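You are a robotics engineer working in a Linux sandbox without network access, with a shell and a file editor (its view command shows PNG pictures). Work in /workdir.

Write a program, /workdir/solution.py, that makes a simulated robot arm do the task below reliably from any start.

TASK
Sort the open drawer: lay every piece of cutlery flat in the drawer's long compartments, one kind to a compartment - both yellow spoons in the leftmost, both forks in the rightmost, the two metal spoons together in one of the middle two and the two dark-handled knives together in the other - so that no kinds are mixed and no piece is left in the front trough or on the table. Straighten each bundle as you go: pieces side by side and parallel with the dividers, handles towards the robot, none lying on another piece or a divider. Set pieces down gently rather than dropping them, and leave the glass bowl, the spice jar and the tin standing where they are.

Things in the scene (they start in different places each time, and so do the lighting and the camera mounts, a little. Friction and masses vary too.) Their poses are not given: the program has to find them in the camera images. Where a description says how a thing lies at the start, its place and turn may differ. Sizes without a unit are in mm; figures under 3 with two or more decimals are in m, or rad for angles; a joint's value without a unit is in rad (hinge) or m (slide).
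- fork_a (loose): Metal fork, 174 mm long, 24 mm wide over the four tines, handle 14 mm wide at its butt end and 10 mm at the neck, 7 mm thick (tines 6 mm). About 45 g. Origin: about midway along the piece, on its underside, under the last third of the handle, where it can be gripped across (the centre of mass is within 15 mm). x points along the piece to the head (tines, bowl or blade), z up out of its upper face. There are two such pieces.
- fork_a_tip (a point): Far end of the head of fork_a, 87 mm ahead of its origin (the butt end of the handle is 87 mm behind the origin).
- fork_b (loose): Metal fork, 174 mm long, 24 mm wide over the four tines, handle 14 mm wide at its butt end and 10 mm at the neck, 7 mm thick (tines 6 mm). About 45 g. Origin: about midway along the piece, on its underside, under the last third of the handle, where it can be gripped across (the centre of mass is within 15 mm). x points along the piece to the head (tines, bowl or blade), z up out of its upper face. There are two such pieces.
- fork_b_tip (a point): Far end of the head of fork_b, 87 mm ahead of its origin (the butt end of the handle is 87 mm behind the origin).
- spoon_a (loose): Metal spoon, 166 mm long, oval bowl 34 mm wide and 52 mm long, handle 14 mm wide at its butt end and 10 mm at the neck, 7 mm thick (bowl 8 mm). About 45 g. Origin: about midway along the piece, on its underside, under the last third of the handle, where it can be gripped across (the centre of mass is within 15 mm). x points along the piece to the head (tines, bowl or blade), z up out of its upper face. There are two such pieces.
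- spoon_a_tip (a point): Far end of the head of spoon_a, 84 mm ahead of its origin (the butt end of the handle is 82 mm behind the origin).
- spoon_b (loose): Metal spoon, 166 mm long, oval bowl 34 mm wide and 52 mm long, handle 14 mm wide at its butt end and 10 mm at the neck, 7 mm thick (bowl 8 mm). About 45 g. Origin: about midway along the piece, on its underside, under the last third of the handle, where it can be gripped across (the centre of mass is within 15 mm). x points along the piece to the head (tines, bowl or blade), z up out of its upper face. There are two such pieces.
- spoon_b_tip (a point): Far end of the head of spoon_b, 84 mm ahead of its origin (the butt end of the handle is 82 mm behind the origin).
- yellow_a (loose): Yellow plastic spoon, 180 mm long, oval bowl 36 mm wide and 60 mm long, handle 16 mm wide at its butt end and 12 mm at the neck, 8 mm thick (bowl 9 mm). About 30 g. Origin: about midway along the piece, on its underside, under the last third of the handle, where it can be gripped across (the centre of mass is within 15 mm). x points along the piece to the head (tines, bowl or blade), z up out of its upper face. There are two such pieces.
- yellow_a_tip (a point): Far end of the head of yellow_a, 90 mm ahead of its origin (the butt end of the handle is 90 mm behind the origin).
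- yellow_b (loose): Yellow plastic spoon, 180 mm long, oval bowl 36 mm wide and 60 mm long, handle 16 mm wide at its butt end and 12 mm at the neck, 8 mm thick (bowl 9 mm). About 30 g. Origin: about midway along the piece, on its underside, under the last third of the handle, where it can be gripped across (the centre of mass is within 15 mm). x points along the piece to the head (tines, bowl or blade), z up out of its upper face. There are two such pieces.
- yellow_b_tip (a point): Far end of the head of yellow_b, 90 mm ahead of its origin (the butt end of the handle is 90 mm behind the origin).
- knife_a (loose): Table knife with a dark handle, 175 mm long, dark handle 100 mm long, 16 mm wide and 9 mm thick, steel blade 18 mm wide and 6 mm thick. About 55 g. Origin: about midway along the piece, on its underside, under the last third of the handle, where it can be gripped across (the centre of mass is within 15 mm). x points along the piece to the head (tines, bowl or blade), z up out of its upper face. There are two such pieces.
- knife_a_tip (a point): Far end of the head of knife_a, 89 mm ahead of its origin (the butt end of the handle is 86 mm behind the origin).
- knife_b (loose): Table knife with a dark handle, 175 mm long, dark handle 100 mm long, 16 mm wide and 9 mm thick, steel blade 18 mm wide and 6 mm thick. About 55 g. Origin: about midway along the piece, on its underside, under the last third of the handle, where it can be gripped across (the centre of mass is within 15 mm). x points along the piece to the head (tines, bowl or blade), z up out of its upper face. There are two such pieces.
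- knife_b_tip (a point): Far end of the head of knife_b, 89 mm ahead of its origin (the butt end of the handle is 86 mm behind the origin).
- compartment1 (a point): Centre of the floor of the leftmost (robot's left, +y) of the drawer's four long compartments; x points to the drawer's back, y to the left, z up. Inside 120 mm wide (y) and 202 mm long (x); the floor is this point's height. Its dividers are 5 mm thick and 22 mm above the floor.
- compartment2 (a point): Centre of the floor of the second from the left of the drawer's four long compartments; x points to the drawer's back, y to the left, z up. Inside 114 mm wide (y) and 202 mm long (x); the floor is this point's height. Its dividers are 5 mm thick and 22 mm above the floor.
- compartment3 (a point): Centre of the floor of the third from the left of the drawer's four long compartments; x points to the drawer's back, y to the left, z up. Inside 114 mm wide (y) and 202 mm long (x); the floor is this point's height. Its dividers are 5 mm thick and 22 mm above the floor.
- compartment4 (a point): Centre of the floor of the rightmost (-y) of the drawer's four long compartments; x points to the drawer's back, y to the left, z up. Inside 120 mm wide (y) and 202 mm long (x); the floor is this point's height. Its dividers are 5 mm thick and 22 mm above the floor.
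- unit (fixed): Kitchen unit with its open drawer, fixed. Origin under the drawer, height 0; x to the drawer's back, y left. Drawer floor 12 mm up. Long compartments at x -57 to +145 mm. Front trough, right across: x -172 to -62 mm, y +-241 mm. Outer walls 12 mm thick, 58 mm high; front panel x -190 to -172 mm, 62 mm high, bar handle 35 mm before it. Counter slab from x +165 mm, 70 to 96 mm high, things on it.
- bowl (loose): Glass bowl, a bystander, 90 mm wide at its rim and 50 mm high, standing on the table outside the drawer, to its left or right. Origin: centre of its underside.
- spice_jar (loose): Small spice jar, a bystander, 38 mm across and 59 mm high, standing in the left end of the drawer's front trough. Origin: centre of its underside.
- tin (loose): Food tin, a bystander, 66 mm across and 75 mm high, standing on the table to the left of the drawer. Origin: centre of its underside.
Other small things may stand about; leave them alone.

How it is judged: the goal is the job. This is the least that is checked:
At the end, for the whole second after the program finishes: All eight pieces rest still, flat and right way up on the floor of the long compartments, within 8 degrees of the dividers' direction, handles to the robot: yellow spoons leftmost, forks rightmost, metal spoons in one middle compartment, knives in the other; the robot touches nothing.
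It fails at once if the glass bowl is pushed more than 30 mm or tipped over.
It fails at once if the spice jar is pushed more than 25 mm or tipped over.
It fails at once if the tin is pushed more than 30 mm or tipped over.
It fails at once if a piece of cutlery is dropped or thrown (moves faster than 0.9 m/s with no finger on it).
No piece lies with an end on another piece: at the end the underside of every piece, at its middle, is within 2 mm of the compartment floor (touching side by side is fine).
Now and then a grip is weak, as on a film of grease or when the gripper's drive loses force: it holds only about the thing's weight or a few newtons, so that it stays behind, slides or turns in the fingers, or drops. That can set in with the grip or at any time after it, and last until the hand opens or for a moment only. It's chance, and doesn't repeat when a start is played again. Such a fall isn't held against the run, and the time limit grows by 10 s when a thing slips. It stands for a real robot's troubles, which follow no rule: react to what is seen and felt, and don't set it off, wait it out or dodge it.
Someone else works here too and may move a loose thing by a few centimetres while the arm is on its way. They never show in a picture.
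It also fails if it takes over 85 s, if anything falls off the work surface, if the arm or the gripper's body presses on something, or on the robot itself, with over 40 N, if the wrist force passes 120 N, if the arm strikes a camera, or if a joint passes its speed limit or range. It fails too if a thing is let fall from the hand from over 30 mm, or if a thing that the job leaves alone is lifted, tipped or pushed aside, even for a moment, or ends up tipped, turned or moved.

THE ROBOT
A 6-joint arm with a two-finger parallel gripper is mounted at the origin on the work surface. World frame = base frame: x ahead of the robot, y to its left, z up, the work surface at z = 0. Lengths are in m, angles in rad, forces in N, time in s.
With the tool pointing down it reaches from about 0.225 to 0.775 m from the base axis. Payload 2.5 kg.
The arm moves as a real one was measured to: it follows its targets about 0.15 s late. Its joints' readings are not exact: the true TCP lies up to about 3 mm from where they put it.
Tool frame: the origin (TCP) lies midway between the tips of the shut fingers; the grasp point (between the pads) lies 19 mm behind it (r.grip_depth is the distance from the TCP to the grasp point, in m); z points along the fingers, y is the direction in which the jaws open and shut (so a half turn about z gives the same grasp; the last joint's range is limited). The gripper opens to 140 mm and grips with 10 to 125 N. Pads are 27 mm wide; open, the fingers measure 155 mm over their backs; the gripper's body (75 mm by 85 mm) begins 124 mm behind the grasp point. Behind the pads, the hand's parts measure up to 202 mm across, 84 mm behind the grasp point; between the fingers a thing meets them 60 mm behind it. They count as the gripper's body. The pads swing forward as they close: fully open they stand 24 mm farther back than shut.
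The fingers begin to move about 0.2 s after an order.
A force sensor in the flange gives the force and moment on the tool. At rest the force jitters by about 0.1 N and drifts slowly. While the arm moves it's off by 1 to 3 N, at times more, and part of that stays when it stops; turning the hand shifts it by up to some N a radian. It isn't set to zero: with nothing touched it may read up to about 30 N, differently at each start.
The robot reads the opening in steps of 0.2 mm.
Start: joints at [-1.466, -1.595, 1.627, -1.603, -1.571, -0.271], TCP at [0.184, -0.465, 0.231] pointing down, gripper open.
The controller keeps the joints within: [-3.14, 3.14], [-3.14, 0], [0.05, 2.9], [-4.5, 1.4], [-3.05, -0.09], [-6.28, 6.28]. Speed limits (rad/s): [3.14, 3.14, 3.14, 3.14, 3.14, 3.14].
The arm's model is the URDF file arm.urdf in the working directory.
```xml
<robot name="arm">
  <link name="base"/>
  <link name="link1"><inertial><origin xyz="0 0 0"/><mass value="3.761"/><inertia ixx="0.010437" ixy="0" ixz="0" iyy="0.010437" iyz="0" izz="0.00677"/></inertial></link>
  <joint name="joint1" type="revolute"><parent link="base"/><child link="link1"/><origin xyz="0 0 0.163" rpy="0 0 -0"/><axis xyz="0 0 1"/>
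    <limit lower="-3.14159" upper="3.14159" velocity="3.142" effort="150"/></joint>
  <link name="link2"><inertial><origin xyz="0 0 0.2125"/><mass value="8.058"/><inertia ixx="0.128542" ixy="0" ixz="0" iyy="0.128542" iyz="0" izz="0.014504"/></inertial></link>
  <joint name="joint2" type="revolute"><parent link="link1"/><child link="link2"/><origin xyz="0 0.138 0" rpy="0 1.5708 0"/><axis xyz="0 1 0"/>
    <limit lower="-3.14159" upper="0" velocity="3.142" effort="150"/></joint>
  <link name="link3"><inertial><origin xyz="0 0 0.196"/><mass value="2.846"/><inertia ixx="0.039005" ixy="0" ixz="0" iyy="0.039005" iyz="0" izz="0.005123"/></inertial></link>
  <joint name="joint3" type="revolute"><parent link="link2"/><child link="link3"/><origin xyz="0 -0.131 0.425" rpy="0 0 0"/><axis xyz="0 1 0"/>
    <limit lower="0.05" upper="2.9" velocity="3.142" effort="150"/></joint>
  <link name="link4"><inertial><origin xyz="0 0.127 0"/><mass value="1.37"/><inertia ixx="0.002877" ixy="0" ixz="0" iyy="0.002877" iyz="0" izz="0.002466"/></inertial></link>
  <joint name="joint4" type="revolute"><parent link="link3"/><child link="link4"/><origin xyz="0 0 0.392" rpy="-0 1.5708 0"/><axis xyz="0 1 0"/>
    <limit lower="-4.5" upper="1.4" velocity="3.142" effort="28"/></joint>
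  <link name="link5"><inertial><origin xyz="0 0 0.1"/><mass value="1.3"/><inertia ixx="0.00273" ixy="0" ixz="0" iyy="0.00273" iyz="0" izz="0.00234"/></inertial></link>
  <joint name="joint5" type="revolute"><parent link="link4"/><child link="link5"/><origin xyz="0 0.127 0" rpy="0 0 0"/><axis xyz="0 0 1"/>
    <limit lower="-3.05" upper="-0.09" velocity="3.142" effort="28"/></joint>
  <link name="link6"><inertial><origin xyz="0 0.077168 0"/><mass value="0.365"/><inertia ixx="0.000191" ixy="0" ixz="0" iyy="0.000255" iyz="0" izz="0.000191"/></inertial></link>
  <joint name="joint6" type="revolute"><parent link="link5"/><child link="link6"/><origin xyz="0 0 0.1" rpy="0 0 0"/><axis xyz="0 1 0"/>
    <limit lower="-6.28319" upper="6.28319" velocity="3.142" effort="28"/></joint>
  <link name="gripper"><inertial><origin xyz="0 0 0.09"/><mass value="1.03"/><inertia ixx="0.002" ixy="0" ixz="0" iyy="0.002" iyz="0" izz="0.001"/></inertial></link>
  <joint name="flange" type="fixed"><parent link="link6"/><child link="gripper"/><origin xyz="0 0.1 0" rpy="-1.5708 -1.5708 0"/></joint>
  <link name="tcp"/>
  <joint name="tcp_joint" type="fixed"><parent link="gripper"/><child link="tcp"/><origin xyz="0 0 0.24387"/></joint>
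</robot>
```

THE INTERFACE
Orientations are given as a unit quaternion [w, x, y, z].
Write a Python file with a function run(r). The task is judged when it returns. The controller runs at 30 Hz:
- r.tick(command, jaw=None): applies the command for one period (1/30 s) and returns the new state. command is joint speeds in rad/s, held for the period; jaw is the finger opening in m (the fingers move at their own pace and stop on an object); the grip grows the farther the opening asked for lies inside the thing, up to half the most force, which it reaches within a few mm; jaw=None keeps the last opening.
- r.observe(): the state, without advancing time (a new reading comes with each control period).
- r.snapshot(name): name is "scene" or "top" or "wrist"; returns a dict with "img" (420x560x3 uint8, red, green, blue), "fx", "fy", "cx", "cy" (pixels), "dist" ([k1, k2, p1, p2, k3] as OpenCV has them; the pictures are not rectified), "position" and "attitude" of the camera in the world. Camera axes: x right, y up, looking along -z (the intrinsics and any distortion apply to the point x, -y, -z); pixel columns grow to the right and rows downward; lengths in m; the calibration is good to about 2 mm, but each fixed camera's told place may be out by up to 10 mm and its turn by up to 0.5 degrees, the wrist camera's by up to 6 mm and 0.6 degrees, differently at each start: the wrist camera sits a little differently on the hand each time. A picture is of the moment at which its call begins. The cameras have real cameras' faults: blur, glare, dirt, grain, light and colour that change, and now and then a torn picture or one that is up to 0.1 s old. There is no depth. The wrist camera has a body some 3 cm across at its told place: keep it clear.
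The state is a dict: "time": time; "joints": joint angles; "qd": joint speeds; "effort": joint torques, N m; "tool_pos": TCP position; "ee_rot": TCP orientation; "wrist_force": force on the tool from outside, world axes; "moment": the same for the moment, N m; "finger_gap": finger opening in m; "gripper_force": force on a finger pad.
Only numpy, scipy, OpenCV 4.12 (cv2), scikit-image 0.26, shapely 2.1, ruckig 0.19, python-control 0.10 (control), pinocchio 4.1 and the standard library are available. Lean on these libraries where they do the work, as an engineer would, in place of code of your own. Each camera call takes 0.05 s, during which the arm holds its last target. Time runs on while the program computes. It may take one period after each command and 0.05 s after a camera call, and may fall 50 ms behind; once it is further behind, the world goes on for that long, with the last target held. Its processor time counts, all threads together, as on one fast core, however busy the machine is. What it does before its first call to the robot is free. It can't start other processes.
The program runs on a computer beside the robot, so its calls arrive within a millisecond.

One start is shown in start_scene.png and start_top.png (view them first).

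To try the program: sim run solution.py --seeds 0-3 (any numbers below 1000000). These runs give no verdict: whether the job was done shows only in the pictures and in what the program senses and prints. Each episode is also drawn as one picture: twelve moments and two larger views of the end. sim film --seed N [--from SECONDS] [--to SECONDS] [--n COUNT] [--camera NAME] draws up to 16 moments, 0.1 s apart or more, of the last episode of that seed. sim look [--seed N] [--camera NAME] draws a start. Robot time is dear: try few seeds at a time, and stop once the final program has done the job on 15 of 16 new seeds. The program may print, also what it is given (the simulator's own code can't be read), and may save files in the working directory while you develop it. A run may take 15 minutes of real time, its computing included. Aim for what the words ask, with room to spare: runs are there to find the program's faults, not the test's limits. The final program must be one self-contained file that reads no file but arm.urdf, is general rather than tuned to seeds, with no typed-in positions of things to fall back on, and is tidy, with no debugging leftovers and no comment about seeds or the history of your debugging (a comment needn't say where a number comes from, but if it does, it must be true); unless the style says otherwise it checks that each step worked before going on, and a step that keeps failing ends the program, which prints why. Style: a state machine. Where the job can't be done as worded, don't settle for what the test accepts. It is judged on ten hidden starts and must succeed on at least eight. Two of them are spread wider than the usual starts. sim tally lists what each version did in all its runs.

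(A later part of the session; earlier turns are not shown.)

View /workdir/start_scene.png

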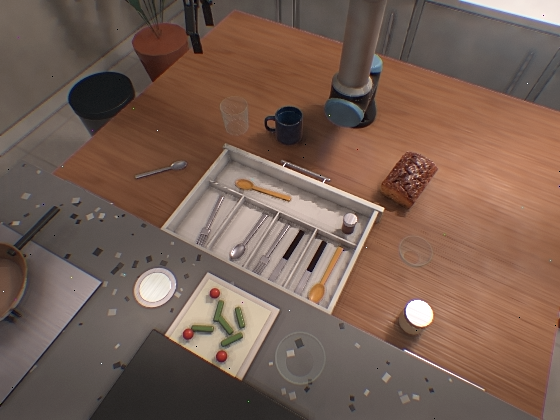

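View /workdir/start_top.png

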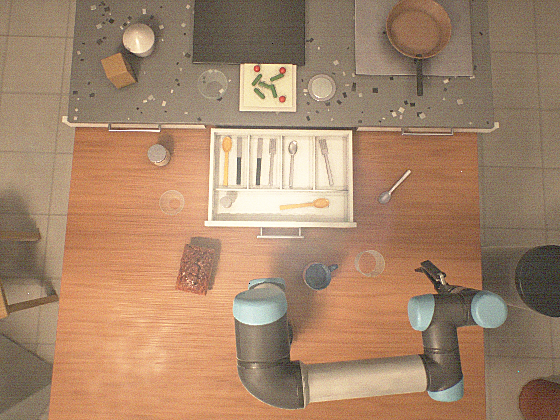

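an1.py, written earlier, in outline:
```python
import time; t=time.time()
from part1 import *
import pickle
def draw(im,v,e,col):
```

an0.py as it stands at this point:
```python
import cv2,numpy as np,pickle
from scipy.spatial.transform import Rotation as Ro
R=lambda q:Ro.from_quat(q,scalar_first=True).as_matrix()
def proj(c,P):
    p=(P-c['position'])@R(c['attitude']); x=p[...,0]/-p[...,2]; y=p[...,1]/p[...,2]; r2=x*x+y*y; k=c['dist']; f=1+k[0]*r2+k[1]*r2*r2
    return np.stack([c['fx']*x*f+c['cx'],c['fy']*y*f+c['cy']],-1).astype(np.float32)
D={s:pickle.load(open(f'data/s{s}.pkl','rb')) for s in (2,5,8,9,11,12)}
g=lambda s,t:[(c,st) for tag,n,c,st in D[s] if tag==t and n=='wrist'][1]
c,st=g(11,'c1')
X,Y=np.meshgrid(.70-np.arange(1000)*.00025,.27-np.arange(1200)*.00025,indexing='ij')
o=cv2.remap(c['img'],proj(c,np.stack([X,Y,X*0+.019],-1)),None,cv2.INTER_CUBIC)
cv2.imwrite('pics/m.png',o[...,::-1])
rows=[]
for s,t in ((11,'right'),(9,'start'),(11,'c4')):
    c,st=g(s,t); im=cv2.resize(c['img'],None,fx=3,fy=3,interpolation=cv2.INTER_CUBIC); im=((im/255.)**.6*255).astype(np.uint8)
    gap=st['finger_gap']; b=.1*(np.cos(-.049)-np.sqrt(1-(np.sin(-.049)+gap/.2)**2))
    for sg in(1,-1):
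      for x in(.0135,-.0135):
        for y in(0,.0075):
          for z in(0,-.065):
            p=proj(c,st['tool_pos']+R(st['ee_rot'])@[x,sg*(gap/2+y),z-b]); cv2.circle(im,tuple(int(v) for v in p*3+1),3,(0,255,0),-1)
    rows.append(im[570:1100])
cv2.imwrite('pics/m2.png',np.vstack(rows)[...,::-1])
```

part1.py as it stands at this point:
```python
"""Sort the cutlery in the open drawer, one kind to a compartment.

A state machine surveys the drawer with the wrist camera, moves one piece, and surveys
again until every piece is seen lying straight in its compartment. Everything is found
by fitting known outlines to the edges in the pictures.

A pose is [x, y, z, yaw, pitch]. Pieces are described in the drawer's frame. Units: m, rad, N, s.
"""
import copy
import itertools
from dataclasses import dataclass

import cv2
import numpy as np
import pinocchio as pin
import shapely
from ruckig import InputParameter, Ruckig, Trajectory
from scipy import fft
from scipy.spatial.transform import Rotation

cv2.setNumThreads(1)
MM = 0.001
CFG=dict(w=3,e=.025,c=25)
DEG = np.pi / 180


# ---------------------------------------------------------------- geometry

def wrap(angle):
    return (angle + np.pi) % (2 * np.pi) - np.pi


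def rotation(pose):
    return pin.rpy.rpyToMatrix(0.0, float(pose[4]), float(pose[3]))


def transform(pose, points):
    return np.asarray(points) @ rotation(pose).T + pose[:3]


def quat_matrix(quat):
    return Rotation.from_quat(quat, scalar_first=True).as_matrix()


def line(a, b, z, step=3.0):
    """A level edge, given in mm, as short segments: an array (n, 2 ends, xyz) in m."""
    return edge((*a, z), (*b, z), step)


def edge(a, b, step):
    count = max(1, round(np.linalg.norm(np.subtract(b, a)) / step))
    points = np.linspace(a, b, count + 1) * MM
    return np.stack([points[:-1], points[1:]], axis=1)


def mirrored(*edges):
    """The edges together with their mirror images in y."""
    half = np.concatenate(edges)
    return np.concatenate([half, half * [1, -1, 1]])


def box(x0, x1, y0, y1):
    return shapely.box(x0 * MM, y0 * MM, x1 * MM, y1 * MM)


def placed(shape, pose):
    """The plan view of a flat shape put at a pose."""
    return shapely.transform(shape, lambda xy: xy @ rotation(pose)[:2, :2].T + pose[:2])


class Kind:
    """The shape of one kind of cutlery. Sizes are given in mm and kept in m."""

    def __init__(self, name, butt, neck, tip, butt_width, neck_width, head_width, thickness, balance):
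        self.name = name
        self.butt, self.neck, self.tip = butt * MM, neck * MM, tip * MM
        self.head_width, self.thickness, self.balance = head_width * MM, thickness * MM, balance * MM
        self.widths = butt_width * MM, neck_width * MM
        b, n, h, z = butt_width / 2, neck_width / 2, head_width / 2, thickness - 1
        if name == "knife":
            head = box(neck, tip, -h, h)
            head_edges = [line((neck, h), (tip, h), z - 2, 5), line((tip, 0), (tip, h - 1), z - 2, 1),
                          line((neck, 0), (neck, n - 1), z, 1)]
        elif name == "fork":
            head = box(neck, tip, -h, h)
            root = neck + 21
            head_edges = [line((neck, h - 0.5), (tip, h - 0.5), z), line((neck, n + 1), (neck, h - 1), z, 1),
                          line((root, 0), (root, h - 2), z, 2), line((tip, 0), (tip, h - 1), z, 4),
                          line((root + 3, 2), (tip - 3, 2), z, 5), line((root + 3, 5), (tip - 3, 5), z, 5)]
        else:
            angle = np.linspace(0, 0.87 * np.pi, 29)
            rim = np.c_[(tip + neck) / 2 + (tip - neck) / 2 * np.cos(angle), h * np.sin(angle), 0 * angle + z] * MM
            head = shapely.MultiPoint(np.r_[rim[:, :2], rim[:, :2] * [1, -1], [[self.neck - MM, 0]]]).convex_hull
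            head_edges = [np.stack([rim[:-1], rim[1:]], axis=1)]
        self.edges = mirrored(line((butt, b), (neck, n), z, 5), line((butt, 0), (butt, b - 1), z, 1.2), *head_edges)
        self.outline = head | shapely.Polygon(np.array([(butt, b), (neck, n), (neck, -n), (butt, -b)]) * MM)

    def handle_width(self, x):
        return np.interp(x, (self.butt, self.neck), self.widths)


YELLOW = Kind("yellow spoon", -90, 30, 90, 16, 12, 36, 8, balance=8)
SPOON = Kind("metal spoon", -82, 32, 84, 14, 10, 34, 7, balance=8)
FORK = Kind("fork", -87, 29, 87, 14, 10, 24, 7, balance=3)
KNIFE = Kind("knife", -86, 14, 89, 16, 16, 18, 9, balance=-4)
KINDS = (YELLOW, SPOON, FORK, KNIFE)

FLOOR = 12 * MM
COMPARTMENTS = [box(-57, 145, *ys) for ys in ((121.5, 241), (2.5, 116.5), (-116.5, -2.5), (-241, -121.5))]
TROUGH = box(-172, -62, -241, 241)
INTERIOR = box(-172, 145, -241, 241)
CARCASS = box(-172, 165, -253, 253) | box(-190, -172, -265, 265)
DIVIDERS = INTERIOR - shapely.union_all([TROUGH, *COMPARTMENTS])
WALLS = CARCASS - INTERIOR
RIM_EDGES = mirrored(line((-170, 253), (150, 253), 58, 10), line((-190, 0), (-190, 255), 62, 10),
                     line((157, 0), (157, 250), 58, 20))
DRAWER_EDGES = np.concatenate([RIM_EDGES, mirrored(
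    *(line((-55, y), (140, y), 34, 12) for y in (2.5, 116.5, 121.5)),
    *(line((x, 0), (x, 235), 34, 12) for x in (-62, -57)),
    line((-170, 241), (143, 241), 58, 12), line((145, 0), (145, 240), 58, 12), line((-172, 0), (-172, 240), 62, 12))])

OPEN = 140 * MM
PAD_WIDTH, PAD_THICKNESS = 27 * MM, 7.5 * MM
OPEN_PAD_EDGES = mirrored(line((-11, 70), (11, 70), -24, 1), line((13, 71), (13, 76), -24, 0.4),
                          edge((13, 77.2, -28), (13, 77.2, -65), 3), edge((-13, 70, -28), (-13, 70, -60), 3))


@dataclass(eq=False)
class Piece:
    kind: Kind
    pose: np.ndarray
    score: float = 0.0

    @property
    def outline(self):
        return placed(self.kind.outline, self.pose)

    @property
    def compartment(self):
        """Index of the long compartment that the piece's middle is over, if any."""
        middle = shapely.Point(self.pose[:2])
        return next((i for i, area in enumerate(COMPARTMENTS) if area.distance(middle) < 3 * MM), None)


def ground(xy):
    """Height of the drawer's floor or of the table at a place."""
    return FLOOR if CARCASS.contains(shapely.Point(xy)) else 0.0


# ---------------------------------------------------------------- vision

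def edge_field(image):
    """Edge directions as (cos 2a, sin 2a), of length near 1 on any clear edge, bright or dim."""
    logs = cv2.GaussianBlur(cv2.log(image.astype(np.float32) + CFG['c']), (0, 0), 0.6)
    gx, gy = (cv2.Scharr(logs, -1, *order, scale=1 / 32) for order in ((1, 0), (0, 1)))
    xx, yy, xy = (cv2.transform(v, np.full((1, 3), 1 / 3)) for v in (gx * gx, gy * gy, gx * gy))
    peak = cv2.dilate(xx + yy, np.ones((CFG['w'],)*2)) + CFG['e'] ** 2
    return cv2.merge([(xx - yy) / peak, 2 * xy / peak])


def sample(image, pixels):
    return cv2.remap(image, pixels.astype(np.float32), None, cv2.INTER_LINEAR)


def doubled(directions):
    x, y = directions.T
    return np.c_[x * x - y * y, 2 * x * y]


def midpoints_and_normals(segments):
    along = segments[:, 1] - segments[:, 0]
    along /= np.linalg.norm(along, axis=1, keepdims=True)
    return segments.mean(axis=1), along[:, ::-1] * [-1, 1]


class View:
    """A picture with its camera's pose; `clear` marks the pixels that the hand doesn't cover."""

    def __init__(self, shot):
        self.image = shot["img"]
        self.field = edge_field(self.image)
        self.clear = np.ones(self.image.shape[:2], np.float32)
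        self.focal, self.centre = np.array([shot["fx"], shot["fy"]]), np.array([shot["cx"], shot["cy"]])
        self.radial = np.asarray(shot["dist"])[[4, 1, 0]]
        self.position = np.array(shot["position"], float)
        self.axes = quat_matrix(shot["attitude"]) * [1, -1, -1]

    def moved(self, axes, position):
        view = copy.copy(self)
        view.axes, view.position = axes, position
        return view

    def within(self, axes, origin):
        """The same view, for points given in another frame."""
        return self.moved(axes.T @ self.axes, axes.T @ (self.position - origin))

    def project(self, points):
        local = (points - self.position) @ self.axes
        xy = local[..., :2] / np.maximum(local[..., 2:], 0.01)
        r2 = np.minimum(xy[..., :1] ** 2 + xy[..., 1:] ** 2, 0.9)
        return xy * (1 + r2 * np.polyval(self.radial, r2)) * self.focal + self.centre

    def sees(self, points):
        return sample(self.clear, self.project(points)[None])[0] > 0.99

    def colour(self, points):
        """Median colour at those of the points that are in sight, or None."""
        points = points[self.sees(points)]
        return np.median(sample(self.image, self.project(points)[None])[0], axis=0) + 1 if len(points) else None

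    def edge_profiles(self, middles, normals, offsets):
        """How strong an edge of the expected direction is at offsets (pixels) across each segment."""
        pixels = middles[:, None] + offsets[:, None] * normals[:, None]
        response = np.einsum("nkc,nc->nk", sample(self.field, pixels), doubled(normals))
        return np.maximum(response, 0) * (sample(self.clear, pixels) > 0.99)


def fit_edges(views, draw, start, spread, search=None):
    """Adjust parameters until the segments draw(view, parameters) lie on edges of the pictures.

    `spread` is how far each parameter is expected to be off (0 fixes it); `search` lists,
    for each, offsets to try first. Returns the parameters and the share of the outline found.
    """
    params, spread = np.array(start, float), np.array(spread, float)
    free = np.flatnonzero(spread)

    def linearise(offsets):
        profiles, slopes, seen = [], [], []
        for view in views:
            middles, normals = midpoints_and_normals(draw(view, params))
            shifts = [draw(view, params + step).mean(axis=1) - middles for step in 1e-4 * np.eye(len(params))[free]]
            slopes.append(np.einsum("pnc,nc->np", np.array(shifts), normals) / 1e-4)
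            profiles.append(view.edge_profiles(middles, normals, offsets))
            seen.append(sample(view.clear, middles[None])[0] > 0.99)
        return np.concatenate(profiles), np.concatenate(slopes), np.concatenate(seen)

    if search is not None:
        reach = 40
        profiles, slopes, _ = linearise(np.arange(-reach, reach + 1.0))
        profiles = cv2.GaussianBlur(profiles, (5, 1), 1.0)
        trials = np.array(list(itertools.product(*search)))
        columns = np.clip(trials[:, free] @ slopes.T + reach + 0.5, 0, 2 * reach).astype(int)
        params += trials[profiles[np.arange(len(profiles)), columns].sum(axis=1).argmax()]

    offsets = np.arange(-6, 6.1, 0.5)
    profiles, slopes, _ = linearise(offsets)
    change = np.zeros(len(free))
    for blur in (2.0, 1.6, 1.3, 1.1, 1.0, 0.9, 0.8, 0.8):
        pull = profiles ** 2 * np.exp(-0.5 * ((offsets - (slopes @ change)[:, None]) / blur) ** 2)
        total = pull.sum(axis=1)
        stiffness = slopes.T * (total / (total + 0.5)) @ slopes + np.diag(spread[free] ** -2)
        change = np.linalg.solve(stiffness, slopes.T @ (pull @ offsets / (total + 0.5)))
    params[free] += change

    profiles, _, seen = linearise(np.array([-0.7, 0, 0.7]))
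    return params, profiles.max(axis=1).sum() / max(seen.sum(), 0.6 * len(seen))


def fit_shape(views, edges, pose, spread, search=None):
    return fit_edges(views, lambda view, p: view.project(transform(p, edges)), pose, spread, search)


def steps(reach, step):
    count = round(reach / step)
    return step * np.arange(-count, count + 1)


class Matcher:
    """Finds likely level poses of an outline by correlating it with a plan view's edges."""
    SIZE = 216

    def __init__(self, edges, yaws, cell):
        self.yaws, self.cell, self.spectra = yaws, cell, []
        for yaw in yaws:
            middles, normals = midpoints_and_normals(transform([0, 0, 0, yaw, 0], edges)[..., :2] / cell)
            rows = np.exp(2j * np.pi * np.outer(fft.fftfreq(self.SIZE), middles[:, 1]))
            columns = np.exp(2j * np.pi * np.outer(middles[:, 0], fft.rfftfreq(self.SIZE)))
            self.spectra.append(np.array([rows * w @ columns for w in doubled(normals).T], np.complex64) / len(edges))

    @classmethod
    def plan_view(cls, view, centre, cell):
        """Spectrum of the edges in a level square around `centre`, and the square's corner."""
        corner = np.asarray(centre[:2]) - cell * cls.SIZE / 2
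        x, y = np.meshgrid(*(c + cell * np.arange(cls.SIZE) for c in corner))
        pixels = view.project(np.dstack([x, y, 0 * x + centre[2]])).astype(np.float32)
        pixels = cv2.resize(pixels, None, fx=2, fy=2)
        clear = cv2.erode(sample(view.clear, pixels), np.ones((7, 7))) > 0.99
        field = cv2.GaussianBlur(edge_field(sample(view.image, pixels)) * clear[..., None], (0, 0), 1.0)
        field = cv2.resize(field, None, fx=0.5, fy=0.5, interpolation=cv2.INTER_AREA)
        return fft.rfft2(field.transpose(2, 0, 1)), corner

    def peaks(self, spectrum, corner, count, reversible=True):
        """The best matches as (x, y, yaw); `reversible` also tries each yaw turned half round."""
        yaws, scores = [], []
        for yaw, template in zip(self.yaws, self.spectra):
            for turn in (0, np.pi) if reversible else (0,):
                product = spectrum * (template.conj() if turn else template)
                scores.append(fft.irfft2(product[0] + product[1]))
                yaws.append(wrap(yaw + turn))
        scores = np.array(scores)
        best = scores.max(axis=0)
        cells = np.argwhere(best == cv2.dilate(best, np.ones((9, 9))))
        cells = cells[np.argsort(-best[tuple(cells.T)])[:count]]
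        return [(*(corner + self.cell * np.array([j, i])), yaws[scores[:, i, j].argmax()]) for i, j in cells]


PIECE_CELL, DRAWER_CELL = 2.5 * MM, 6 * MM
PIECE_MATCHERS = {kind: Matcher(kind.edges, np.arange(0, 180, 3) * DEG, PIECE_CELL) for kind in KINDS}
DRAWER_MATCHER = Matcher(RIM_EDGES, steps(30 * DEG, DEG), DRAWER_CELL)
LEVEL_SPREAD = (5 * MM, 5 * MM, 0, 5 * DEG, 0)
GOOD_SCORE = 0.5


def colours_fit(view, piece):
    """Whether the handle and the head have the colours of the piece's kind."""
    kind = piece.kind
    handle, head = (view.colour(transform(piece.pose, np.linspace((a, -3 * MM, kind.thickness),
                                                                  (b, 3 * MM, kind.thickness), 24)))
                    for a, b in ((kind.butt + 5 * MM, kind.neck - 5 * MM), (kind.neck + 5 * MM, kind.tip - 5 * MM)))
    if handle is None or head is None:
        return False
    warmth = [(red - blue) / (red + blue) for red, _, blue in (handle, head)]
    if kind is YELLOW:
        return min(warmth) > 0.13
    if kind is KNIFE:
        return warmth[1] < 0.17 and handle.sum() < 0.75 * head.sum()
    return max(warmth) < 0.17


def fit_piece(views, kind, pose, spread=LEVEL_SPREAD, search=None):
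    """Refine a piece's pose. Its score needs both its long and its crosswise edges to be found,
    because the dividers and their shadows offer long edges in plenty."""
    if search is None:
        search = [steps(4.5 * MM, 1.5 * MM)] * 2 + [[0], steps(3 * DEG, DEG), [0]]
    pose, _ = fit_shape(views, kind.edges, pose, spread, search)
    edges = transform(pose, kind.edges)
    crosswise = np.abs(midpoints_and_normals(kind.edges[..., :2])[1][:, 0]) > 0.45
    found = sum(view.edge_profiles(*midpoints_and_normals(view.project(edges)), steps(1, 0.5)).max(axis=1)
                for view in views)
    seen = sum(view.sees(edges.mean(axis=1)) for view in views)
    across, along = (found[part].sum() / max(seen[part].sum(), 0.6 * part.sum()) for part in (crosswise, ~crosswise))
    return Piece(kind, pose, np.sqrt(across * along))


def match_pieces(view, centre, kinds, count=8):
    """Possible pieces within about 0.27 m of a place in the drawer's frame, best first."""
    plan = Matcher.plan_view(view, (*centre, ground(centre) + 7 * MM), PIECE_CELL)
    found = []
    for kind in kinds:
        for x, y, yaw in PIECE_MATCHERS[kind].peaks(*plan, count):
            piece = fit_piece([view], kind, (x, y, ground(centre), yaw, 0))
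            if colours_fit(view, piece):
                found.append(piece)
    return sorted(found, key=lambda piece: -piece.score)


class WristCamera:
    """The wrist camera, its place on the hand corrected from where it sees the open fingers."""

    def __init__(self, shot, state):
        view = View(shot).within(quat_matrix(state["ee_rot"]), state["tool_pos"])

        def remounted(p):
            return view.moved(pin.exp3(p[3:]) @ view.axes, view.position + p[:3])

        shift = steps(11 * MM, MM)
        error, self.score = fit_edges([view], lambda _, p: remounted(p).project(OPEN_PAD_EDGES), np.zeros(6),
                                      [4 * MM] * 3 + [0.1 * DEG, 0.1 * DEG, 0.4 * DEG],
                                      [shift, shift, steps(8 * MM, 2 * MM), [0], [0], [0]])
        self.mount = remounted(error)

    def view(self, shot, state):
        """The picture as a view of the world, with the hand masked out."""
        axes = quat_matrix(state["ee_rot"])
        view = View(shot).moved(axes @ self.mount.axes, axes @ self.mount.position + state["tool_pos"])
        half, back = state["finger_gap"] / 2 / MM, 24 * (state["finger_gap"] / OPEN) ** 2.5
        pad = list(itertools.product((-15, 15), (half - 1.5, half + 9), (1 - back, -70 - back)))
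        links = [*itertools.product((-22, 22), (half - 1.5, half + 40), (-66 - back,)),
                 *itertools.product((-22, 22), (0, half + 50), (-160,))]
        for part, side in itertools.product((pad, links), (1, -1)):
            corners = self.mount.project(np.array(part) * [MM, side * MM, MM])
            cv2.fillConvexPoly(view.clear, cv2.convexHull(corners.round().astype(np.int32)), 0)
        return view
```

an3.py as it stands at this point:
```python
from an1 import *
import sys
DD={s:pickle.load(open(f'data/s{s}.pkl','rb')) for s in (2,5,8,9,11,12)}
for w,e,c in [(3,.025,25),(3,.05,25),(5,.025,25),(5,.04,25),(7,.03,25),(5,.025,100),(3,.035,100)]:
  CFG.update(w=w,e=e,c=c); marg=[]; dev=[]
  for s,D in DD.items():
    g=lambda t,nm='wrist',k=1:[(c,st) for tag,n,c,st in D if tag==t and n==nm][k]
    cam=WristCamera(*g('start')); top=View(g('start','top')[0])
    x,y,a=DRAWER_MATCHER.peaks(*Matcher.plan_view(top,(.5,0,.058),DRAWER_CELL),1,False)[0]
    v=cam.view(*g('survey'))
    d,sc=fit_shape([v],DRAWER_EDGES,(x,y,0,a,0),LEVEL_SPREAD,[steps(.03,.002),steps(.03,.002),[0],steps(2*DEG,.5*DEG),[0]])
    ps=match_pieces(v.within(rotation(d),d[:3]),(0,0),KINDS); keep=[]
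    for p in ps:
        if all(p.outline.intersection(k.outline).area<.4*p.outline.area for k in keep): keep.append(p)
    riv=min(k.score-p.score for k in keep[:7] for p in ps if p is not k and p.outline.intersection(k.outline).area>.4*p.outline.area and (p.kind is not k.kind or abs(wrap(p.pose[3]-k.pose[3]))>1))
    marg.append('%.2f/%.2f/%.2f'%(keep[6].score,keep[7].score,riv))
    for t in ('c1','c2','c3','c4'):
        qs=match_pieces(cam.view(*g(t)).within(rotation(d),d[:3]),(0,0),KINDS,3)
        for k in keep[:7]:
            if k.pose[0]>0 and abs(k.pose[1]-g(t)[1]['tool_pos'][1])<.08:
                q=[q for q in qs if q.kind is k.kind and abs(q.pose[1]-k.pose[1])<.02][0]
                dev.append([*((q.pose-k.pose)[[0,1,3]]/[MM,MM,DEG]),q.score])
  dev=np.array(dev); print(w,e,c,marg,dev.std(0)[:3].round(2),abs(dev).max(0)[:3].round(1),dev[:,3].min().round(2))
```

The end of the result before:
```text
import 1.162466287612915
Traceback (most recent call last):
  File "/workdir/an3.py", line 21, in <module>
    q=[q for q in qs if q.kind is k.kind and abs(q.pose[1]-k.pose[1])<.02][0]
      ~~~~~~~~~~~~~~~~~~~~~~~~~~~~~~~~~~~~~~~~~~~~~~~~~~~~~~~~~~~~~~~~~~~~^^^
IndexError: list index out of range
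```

```bash
cd /workdir; sed -i 's/KINDS,3)/KINDS,8)/; s/<.02\]\[0\]/<.02]\n                if not q: print("miss",s,t,k.kind.name,k.pose); continue\n                q=q[0]/' an3.py; OPENBLAS_NUM_THREADS=1 python3 an3.py
```

```text
import 0.9718554019927979
Traceback (most recent call last):
  File "/workdir/an3.py", line 15, in <module>
    riv=min(k.score-p.score for k in keep[:7] for p in ps if p is not k and p.outline.intersection(k.outline).area>.4*p.outline.area and (p.kind is not k.kind or abs(wrap(p.pose[3]-k.pose[3]))>1))
ValueError: min() iterable argument is empty
```

```bash
cd /workdir; sed -i 's/riv=min(k.score/riv=min([1]+[k.score/; s/k.pose\[3\]))>1))$/k.pose[3]))>1)])/' an3.py; OPENBLAS_NUM_THREADS=1 python3 an3.py
```

```text
import 1.2972538471221924
3 0.025 25 ['0.53/0.42/0.09', '0.49/0.48/0.09', '0.60/0.44/0.11', '0.53/0.49/1.00', '0.58/0.49/1.00', '0.55/0.51/0.23'] [1.65 1.88 0.84] [3.4 7.  2.4] 0.49
3 0.05 25 ['0.46/0.39/0.09', '0.42/0.42/0.36', '0.52/0.40/0.11', '0.48/0.42/0.07', '0.47/0.46/1.00', '0.48/0.44/0.17'] [1.59 1.96 1.02] [3.9 5.5 2.9] 0.42
5 0.025 25 ['0.45/0.41/0.07', '0.46/0.44/0.05', '0.53/0.42/0.08', '0.46/0.45/0.03', '0.47/0.44/1.00', '0.45/0.45/0.05'] [ 8.08  2.62 40.83] [ 34.2  13.3 178.5] 0.12
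5 0.04 25 ['0.42/0.37/0.07', '0.42/0.42/0.35', '0.50/0.39/0.09', '0.43/0.41/0.02', '0.45/0.36/1.00', '0.42/0.41/0.30'] [ 7.9   2.59 40.49] [ 34.2  13.  177.9] 0.09
miss 9 c1 metal spoon [0.0219 0.157  0.012  0.05   0.    ]
miss 12 c2 metal spoon [ 0.0212  0.0396  0.012  -0.0365  0.    ]
7 0.03 25 ['0.38/0.37/0.02', '0.40/0.38/0.03', '0.46/0.37/0.06', '0.40/0.40/0.00', '0.43/0.34/1.00', '0.40/0.38/0.05'] [3.8  2.97 1.  ] [20.  12.7  3. ] 0.35
5 0.025 100 ['0.43/0.38/0.07', '0.43/0.42/0.02', '0.52/0.41/0.09', '0.44/0.42/0.03', '0.47/0.37/1.00', '0.43/0.39/0.18'] [2.06 1.62 0.97] [7.2 5.4 3.4] 0.39
3 0.035 100 ['0.45/0.35/0.09', '0.42/0.40/0.01', '0.51/0.40/0.10', '0.48/0.43/0.07', '0.46/0.45/1.00', '0.45/0.40/0.15'] [2.04 1.81 1.03] [7.1 4.4 2.9] 0.42
```

```bash
cd /workdir; cat > an4.py <<'E'
from an1 import *
DD={s:pickle.load(open(f'data/s{s}.pkl','rb')) for s in (2,5,8,9,11,12)}
def crop(v,p,res=.0005):
    X,Y=np.meshgrid(.105-np.arange(int(.21/res))*res,.027-np.arange(int(.054/res))*res,indexing='ij')
    px=v.project(transform(p.pose,np.dstack([X,Y,X*0+p.kind.thickness-MM])))
    a=cv2.remap(v.image,px.astype(np.float32),None,cv2.INTER_CUBIC); b=a.copy()
    for e in p.kind.edges.mean(1): cv2.circle(b,(round((.027-e[1])/res),round((.105-e[0])/res)),1,(0,255,0),-1)
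    cv2.putText(b,'%.2f'%p.score,(2,12),0,.45,(255,0,0))
    return np.vstack([a,b])
if __name__=='__main__':
  out=[]
  for s,D in DD.items():
    g=lambda t,nm='wrist',k=1:[(c,st) for tag,n,c,st in D if tag==t and n==nm][k]
    cam=WristCamera(*g('start')); top=View(g('start','top')[0])
    x,y,a=DRAWER_MATCHER.peaks(*Matcher.plan_view(top,(.5,0,.058),DRAWER_CELL),1,False)[0]
    v=cam.view(*g('survey'))
    d,sc=fit_shape([v],DRAWER_EDGES,(x,y,0,a,0),LEVEL_SPREAD,[steps(.03,.002),steps(.03,.002),[0],steps(2*DEG,.5*DEG),[0]])
    v=v.within(rotation(d),d[:3]);ps=match_pieces(v,(0,0),KINDS); keep=[]
    for p in ps:
        if all(p.outline.intersection(k.outline).area<.4*p.outline.area for k in keep): keep.append(p)
    out+=[crop(v,p) for p in keep[:7] if p.kind in(FORK,SPOON)]
  cv2.imwrite('pics/m.png',np.hstack(out)[...,::-1])
E
OPENBLAS_NUM_THREADS=1 python3 an4.py
```

View /workdir/pics/m.png

```text
import 1.8587403297424316
```

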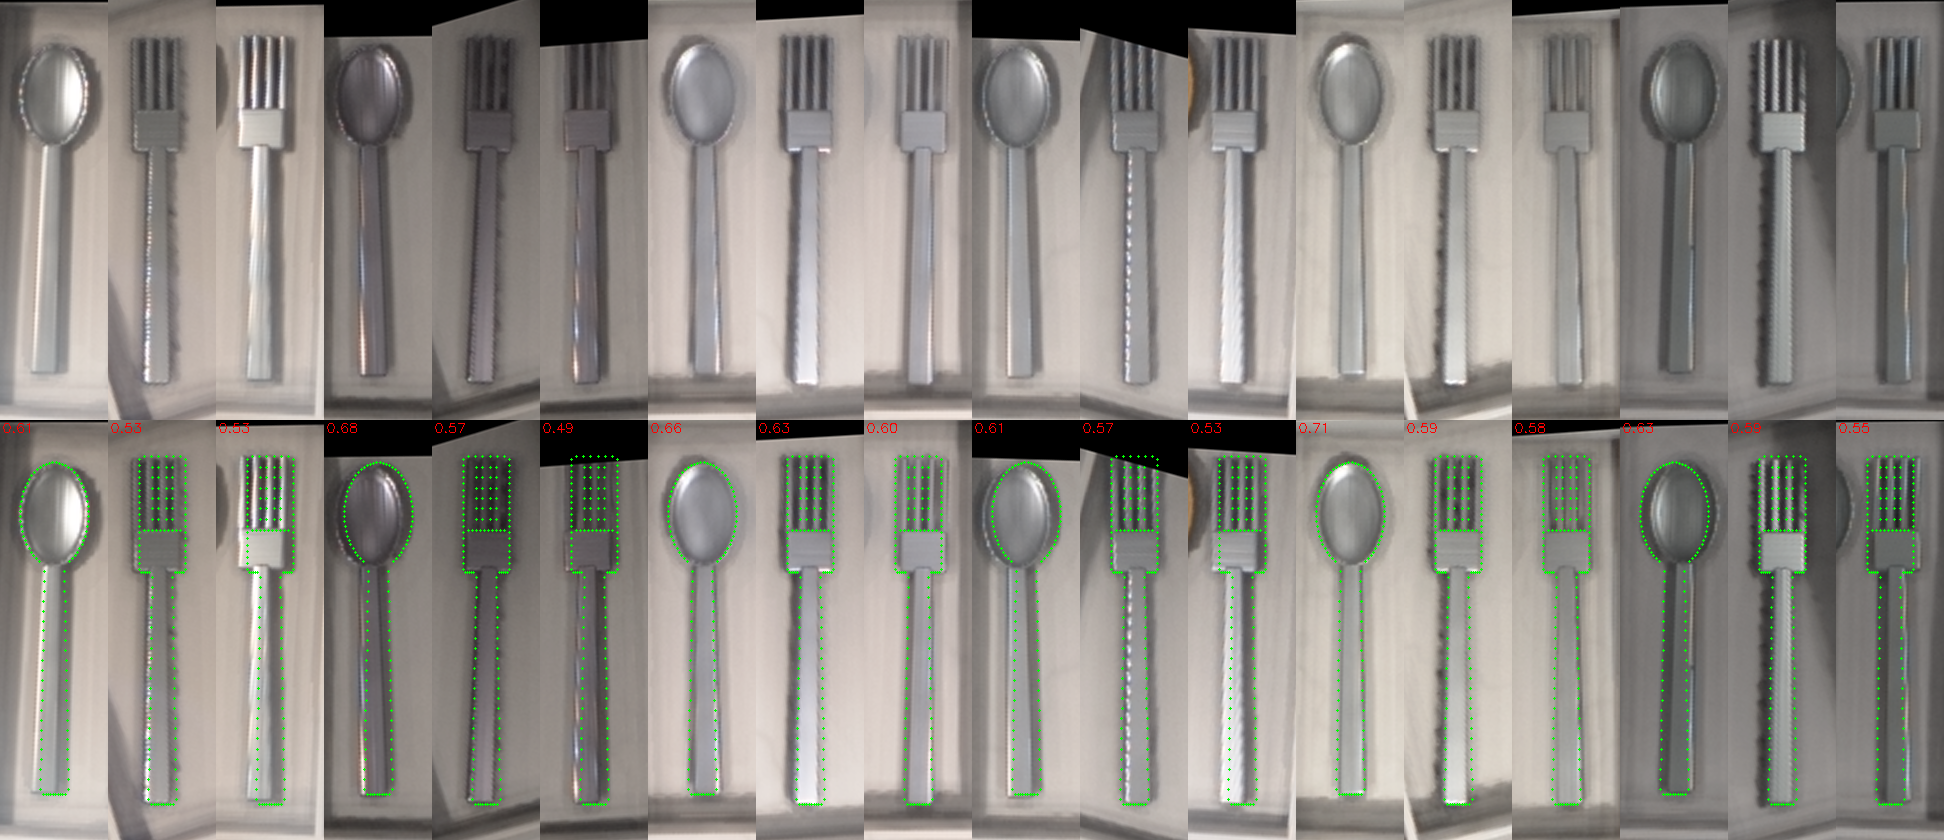

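```bash
cd /workdir; python3 -c "
import cv2,numpy as np,pickle
D={s:pickle.load(open(f'data/s{s}.pkl','rb')) for s in (2,5,8,9,11,12)}
g=lambda s,t:[c['img'] for tag,n,c,_ in D[s] if tag==t and n=='wrist'][0]
def ch(im):
    l=np.log(cv2.GaussianBlur(im.astype(np.float32),(0,0),1.0)+8); c=l[...,2]-l[...,0]; c-=np.median(c[20:250,100:480]); return np.clip(100+c*800,0,255).astype(np.uint8)
ims=[ch(g(s,'survey')) for s in D]
cv2.imwrite('pics/m.png',np.vstack([np.hstack(ims[:3]),np.hstack(ims[3:])]))
"
```

View /workdir/pics/m.png

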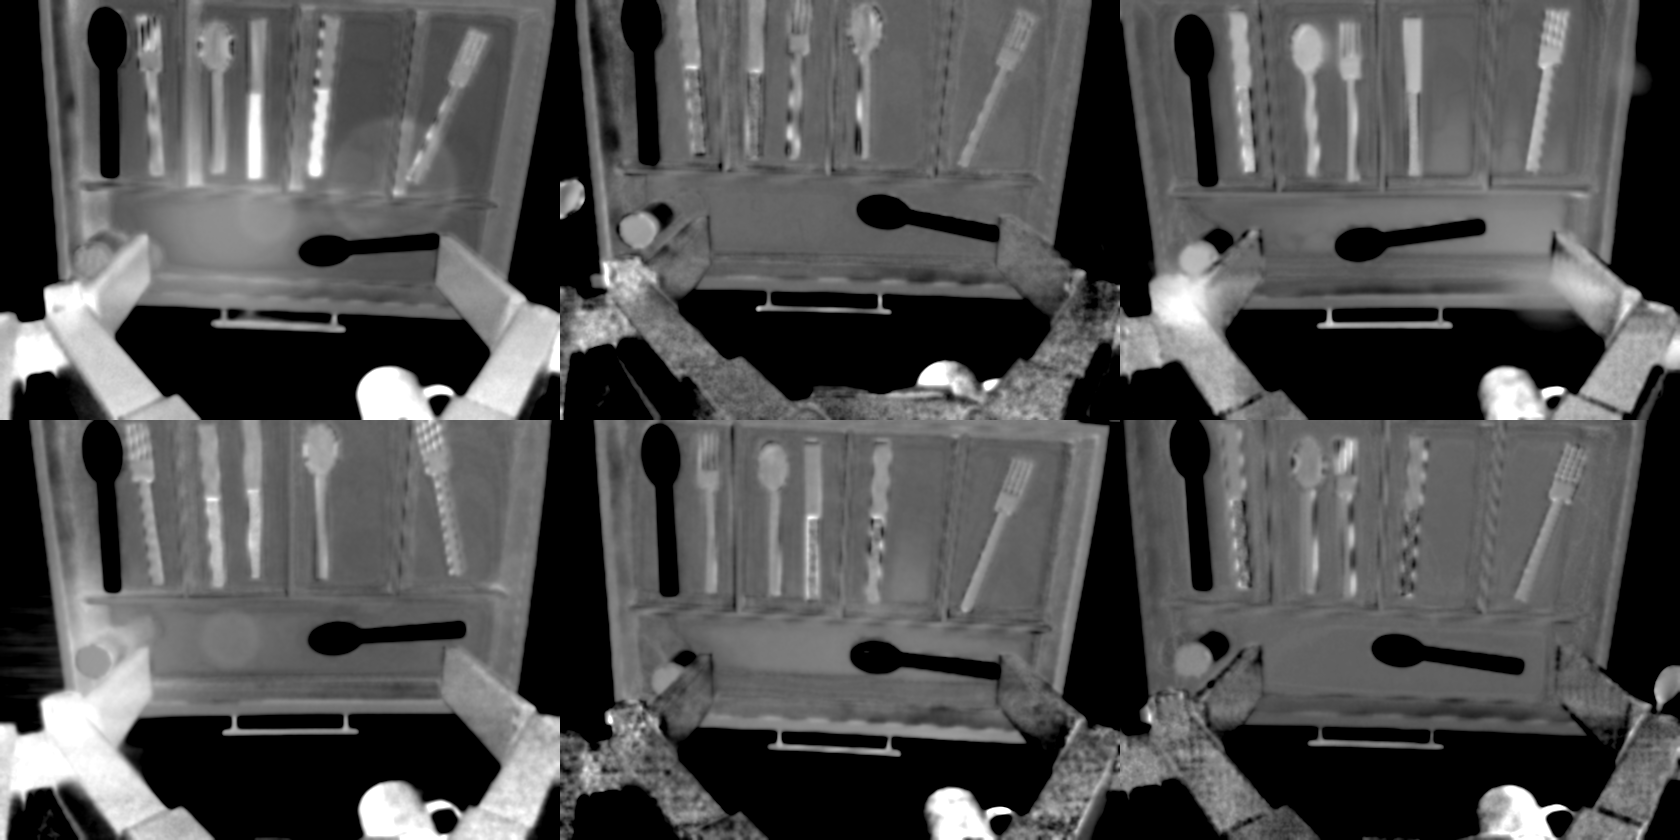

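```bash
cd /workdir; python3 - <<'E'
s=open('part1.py').read()
def rep(a,b):
    global s
    assert a in s,a
    s=s.replace(a,b)
rep('''(butt, -b)]) * MM)
''','''(butt, -b)]) * MM)
        middles, normals = midpoints_and_normals(self.edges[..., :2])
        self.crosswise = np.abs(normals[:, 0]) > 0.45
        # Steel is bluer than drawer and table, the plastic less blue: `tint` is the sign of that
        # step along each segment's normal, or 0 where none can be relied on.
        ahead, behind = (shapely.contains_xy(self.outline, middles + d * normals) for d in (MM, -MM))
        self.tint = (ahead * 1.0 - behind) * (-1 if name == "yellow spoon" else 1)
        if name == "knife":
            self.tint[middles[:, 0] < self.neck + MM] = 0
''')
a=s.index('def midpoints_and_normals'); b=s.index('class View'); f=s[a:b]; s=s[:a]+s[b:]
rep('def box(',f+'def box(')
a=s.index('def edge_field'); b=s.index('def sample')
s=s[:a]+'''def gradients(image, blur):
    image = cv2.GaussianBlur(image, (0, 0), blur)
    return [cv2.Scharr(image, -1, *order, scale=1 / 32) for order in ((1, 0), (0, 1))]


def edge_field(image):
    """Four channels: the edge direction as (cos 2a, sin 2a), and the gradient of blueness, which
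    shadows don't disturb. Each pair has a length near 1 on a clear edge, bright or dim."""
    logs = cv2.log(image.astype(np.float32) + CFG['c'])
    gx, gy = gradients(logs, 0.6)
    xx, yy, xy = (cv2.transform(v, np.full((1, 3), 1 / 3)) for v in (gx * gx, gy * gy, gx * gy))
    peak = cv2.dilate(xx + yy, np.ones((3, 3))) + CFG['e'] ** 2
    bx, by = gradients(logs[..., 2] - logs[..., 0], CFG['b'])
    blue_peak = np.sqrt(cv2.dilate(bx * bx + by * by, np.ones((CFG['w'],)*2)) + CFG['be'] ** 2)
    return cv2.merge([(xx - yy) / peak, 2 * xy / peak, bx / blue_peak, by / blue_peak])


'''+s[b:]
a=s.index('def doubled'); b=s.index('class View')
s=s[:a]+'''def expected_field(normals, tint):
    """Weights for the edge field's channels at edges with these normals and steps in blueness."""
    x, y = normals.T
    colour = CFG['k'] * tint
    plain = 1 - np.abs(colour)
    return np.c_[plain * (x * x - y * y), plain * 2 * x * y, colour * x, colour * y].astype(np.float32)


'''+s[b:]
rep("CFG=dict(w=3,e=.025,c=25)","CFG=dict(w=5,e=.025,c=15,b=1.0,be=.012,k=.65)")
rep("middles, normals, offsets):","middles, normals, offsets, tint):")
rep('''        response = np.einsum("nkc,nc->nk", sample(self.field, pixels), doubled(normals))
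''','''        # Rows grow downward, so normals in a picture point the other way than in a plan.
        response = np.einsum("nkc,nc->nk", sample(self.field, pixels), expected_field(normals, -tint))
''')
rep("def fit_edges(views, draw, start, spread, search=None):","def fit_edges(views, draw, start, spread, search=None, tint=0):")
rep("view.edge_profiles(middles, normals, offsets)","view.edge_profiles(middles, normals, offsets, tint)")
rep("pose, spread, search=None):\n    return fit_edges(views, lambda view, p: view.project(transform(p, edges)), pose, spread, search)","pose, spread, search=None, tint=0):\n    return fit_edges(views, lambda view, p: view.project(transform(p, edges)), pose, spread, search, tint)")
rep("def __init__(self, edges, yaws, cell):","def __init__(self, edges, yaws, cell, tint=0):")
rep("            self.spectra.append(np.array([rows * w @ columns for w in doubled(normals).T], np.complex64) / len(edges))","            weights = expected_field(normals, tint).T / len(edges)\n            self.spectra.append(np.array([rows * w @ columns for w in weights], np.complex64))")
rep('''        for yaw, template in zip(self.yaws, self.spectra):
            for turn in (0, np.pi) if reversible else (0,):
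                product = spectrum * (template.conj() if turn else template)
                scores.append(fft.irfft2(product[0] + product[1]))
''','''        opposite = spectrum * np.array([1, 1, -1, -1], np.float32)[:, None, None]
        for yaw, template in zip(self.yaws, self.spectra):
            for turn in (0, np.pi) if reversible else (0,):
                product = opposite * template.conj() if turn else spectrum * template
                scores.append(fft.irfft2(product.sum(axis=0)))
''')
rep("* DEG, PIECE_CELL) for","* DEG, PIECE_CELL, kind.tint) for")
rep("kind.edges, pose, spread, search)\n","kind.edges, pose, spread, search, kind.tint)\n")
rep("    crosswise = np.abs(midpoints_and_normals(kind.edges[..., :2])[1][:, 0]) > 0.45\n","")
rep("steps(1, 0.5)).max","steps(1, 0.5), kind.tint).max")
rep(" for part in (crosswise, ~crosswise))","\n                     for part in (kind.crosswise, ~kind.crosswise))")
rep(''' line((tip, 0), (tip, h - 1), z, 4),
                          line((root + 3, 2), (tip - 3, 2), z, 5), line((root + 3, 5), (tip - 3, 5), z, 5)]''',''' line((tip, 0), (tip, h - 1), z, 3)]''')
open('part1.py','w').write(s)
s=open('an3.py').read()
a=s.index('for w,e,c'); b=s.index(' marg=[]')
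s=s[:a]+'''C0=dict(CFG)
for c in [{},dict(k=.5),dict(k=.8),dict(b=1.5,be=.008),dict(be=.02),dict(w=3),dict(e=.04)]:
  CFG.update(C0);CFG.update(c);'''+s[b:]
open('an3.py','w').write(s.replace('print(w,e,c','print(c'))
E
OPENBLAS_NUM_THREADS=1 python3 an3.py
```

```text
import 2.1012752056121826
{} ['0.51/0.46/0.08', '0.52/0.51/0.05', '0.58/0.47/0.11', '0.50/0.43/0.10', '0.52/0.47/0.13', '0.47/0.45/0.00'] [1.47 1.4  0.6 ] [3.  3.3 2.6] 0.45
{'k': 0.5} ['0.50/0.40/0.07', '0.51/0.50/0.08', '0.57/0.45/0.11', '0.50/0.41/0.11', '0.54/0.45/0.13', '0.46/0.42/0.01'] [1.51 1.31 0.66] [3.3 3.3 2.7] 0.48
{'k': 0.8} ['0.53/0.52/0.07', '0.53/0.53/0.06', '0.61/0.51/0.10', '0.51/0.47/0.09', '0.53/0.50/0.13', '0.50/0.48/0.00'] [1.45 1.46 0.71] [3.  3.5 2.5] 0.46
{'b': 1.5, 'be': 0.008} ['0.55/0.48/0.07', '0.55/0.52/0.08', '0.62/0.48/0.11', '0.54/0.45/0.09', '0.56/0.49/0.13', '0.48/0.47/0.00'] [1.47 1.38 0.71] [3.  3.3 2.5] 0.49
{'be': 0.02} ['0.44/0.44/0.07', '0.45/0.44/0.05', '0.52/0.45/0.11', '0.45/0.44/0.10', '0.47/0.46/0.02', '0.43/0.42/0.00'] [1.27 1.22 0.61] [3.3 3.2 2.6] 0.41
{'w': 3} ['0.52/0.49/0.07', '0.53/0.51/0.08', '0.59/0.48/0.11', '0.52/0.45/0.09', '0.53/0.51/0.13', '0.49/0.46/0.00'] [1.47 1.4  0.63] [3.  3.3 2.6] 0.45
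{'e': 0.04} ['0.49/0.44/0.08', '0.51/0.49/0.05', '0.57/0.46/0.11', '0.49/0.42/0.10', '0.51/0.46/0.13', '0.47/0.45/0.00'] [1.47 1.41 0.6 ] [3.  3.3 2.6] 0.42
```

```bash
cd /workdir; sed -i 's/^    out+=.*/&\n    print([(p.kind.name,(p.pose[[0,1,3]]\/[MM,MM,DEG]).round().tolist(),float(round(p.score,2))) for p in ps[:11]])/' an4.py; sed -i 's/b=1.0,be=.012,k=.65/b=1.3,be=.008,k=.6/' part1.py; OPENBLAS_NUM_THREADS=1 python3 an4.py
```

View /workdir/pics/m.png

```text
import 1.4623181819915771
[('yellow spoon', [-121.0, -112.0, 99.0], 0.84), ('yellow spoon', [41.0, 203.0, -2.0], 0.8), ('knife', [41.0, 39.0, 1.0], 0.75), ('knife', [48.0, -35.0, -2.0], 0.71), ('metal spoon', [42.0, 82.0, 3.0], 0.64), ('fork', [41.0, 154.0, 3.0], 0.56), ('fork', [44.0, -173.0, -17.0], 0.55), ('fork', [43.0, 37.0, -178.0], 0.49), ('metal spoon', [39.0, 39.0, -180.0], 0.49), ('metal spoon', [35.0, 154.0, 2.0], 0.48), ('metal spoon', [43.0, -35.0, -1.0], 0.48)]
[('yellow spoon', [-113.0, -128.0, 81.0], 0.84), ('knife', [42.0, 86.0, -2.0], 0.79), ('knife', [44.0, 153.0, 3.0], 0.78), ('yellow spoon', [39.0, 205.0, -1.0], 0.75), ('fork', [38.0, -181.0, -17.0], 0.57), ('metal spoon', [43.0, -38.0, 3.0], 0.56), ('yellow spoon', [-218.0, 23.0, 88.0], 0.54), ('fork', [45.0, 39.0, -3.0], 0.52), ('yellow spoon', [-220.0, -23.0, -90.0], 0.48), ('metal spoon', [33.0, -180.0, -18.0], 0.45), ('metal spoon', [40.0, 39.0, -2.0], 0.43)]
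[('yellow spoon', [40.0, 201.0, -0.0], 0.84), ('knife', [41.0, -35.0, 1.0], 0.82), ('yellow spoon', [-118.0, -31.0, 98.0], 0.8), ('knife', [47.0, 152.0, -0.0], 0.77), ('metal spoon', [40.0, 80.0, -0.0], 0.73), ('fork', [39.0, 34.0, -0.0], 0.64), ('fork', [48.0, -180.0, -5.0], 0.61), ('metal spoon', [34.0, 34.0, -1.0], 0.53), ('metal spoon', [44.0, -180.0, -5.0], 0.49), ('yellow spoon', [-220.0, -23.0, -89.0], 0.47), ('yellow spoon', [-220.0, 22.0, 90.0], 0.44)]
[('yellow spoon', [-108.0, -115.0, 94.0], 0.83), ('yellow spoon', [39.0, 201.0, -2.0], 0.82), ('knife', [47.0, 39.0, 0.0], 0.79), ('knife', [38.0, 85.0, 2.0], 0.75), ('metal spoon', [42.0, -35.0, 2.0], 0.66), ('fork', [41.0, 157.0, 3.0], 0.59), ('fork', [46.0, -168.0, 15.0], 0.53), ('fork', [40.0, 84.0, 1.0], 0.46), ('metal spoon', [40.0, -170.0, 15.0], 0.44), ('metal spoon', [-237.0, -8.0, -94.0], 0.43), ('yellow spoon', [-218.0, -23.0, -88.0], 0.43)]
[('yellow spoon', [49.0, 202.0, 1.0], 0.84), ('yellow spoon', [-112.0, -106.0, 87.0], 0.8), ('knife', [41.0, 37.0, 1.0], 0.73), ('knife', [45.0, -36.0, -0.0], 0.7), ('metal spoon', [45.0, 81.0, 1.0], 0.69), ('fork', [48.0, 153.0, -0.0], 0.59), ('fork', [39.0, -168.0, -14.0], 0.56), ('yellow spoon', [-221.0, -23.0, -90.0], 0.47), ('metal spoon', [43.0, 152.0, -1.0], 0.46), ('yellow spoon', [-220.0, 23.0, 89.0], 0.45), ('metal spoon', [43.0, -170.0, -15.0], 0.43)]
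[('yellow spoon', [-116.0, -83.0, 85.0], 0.84), ('yellow spoon', [47.0, 205.0, 2.0], 0.82), ('knife', [45.0, 159.0, 2.0], 0.7), ('knife', [42.0, -33.0, -2.0], 0.7), ('metal spoon', [40.0, 81.0, 1.0], 0.56), ('fork', [41.0, -184.0, -14.0], 0.51), ('yellow spoon', [-220.0, 23.0, 88.0], 0.48), ('yellow spoon', [-222.0, -24.0, -91.0], 0.47), ('metal spoon', [-235.0, -5.0, 90.0], 0.45), ('metal spoon', [35.0, -183.0, -14.0], 0.43), ('fork', [38.0, 39.0, 3.0], 0.43)]
```

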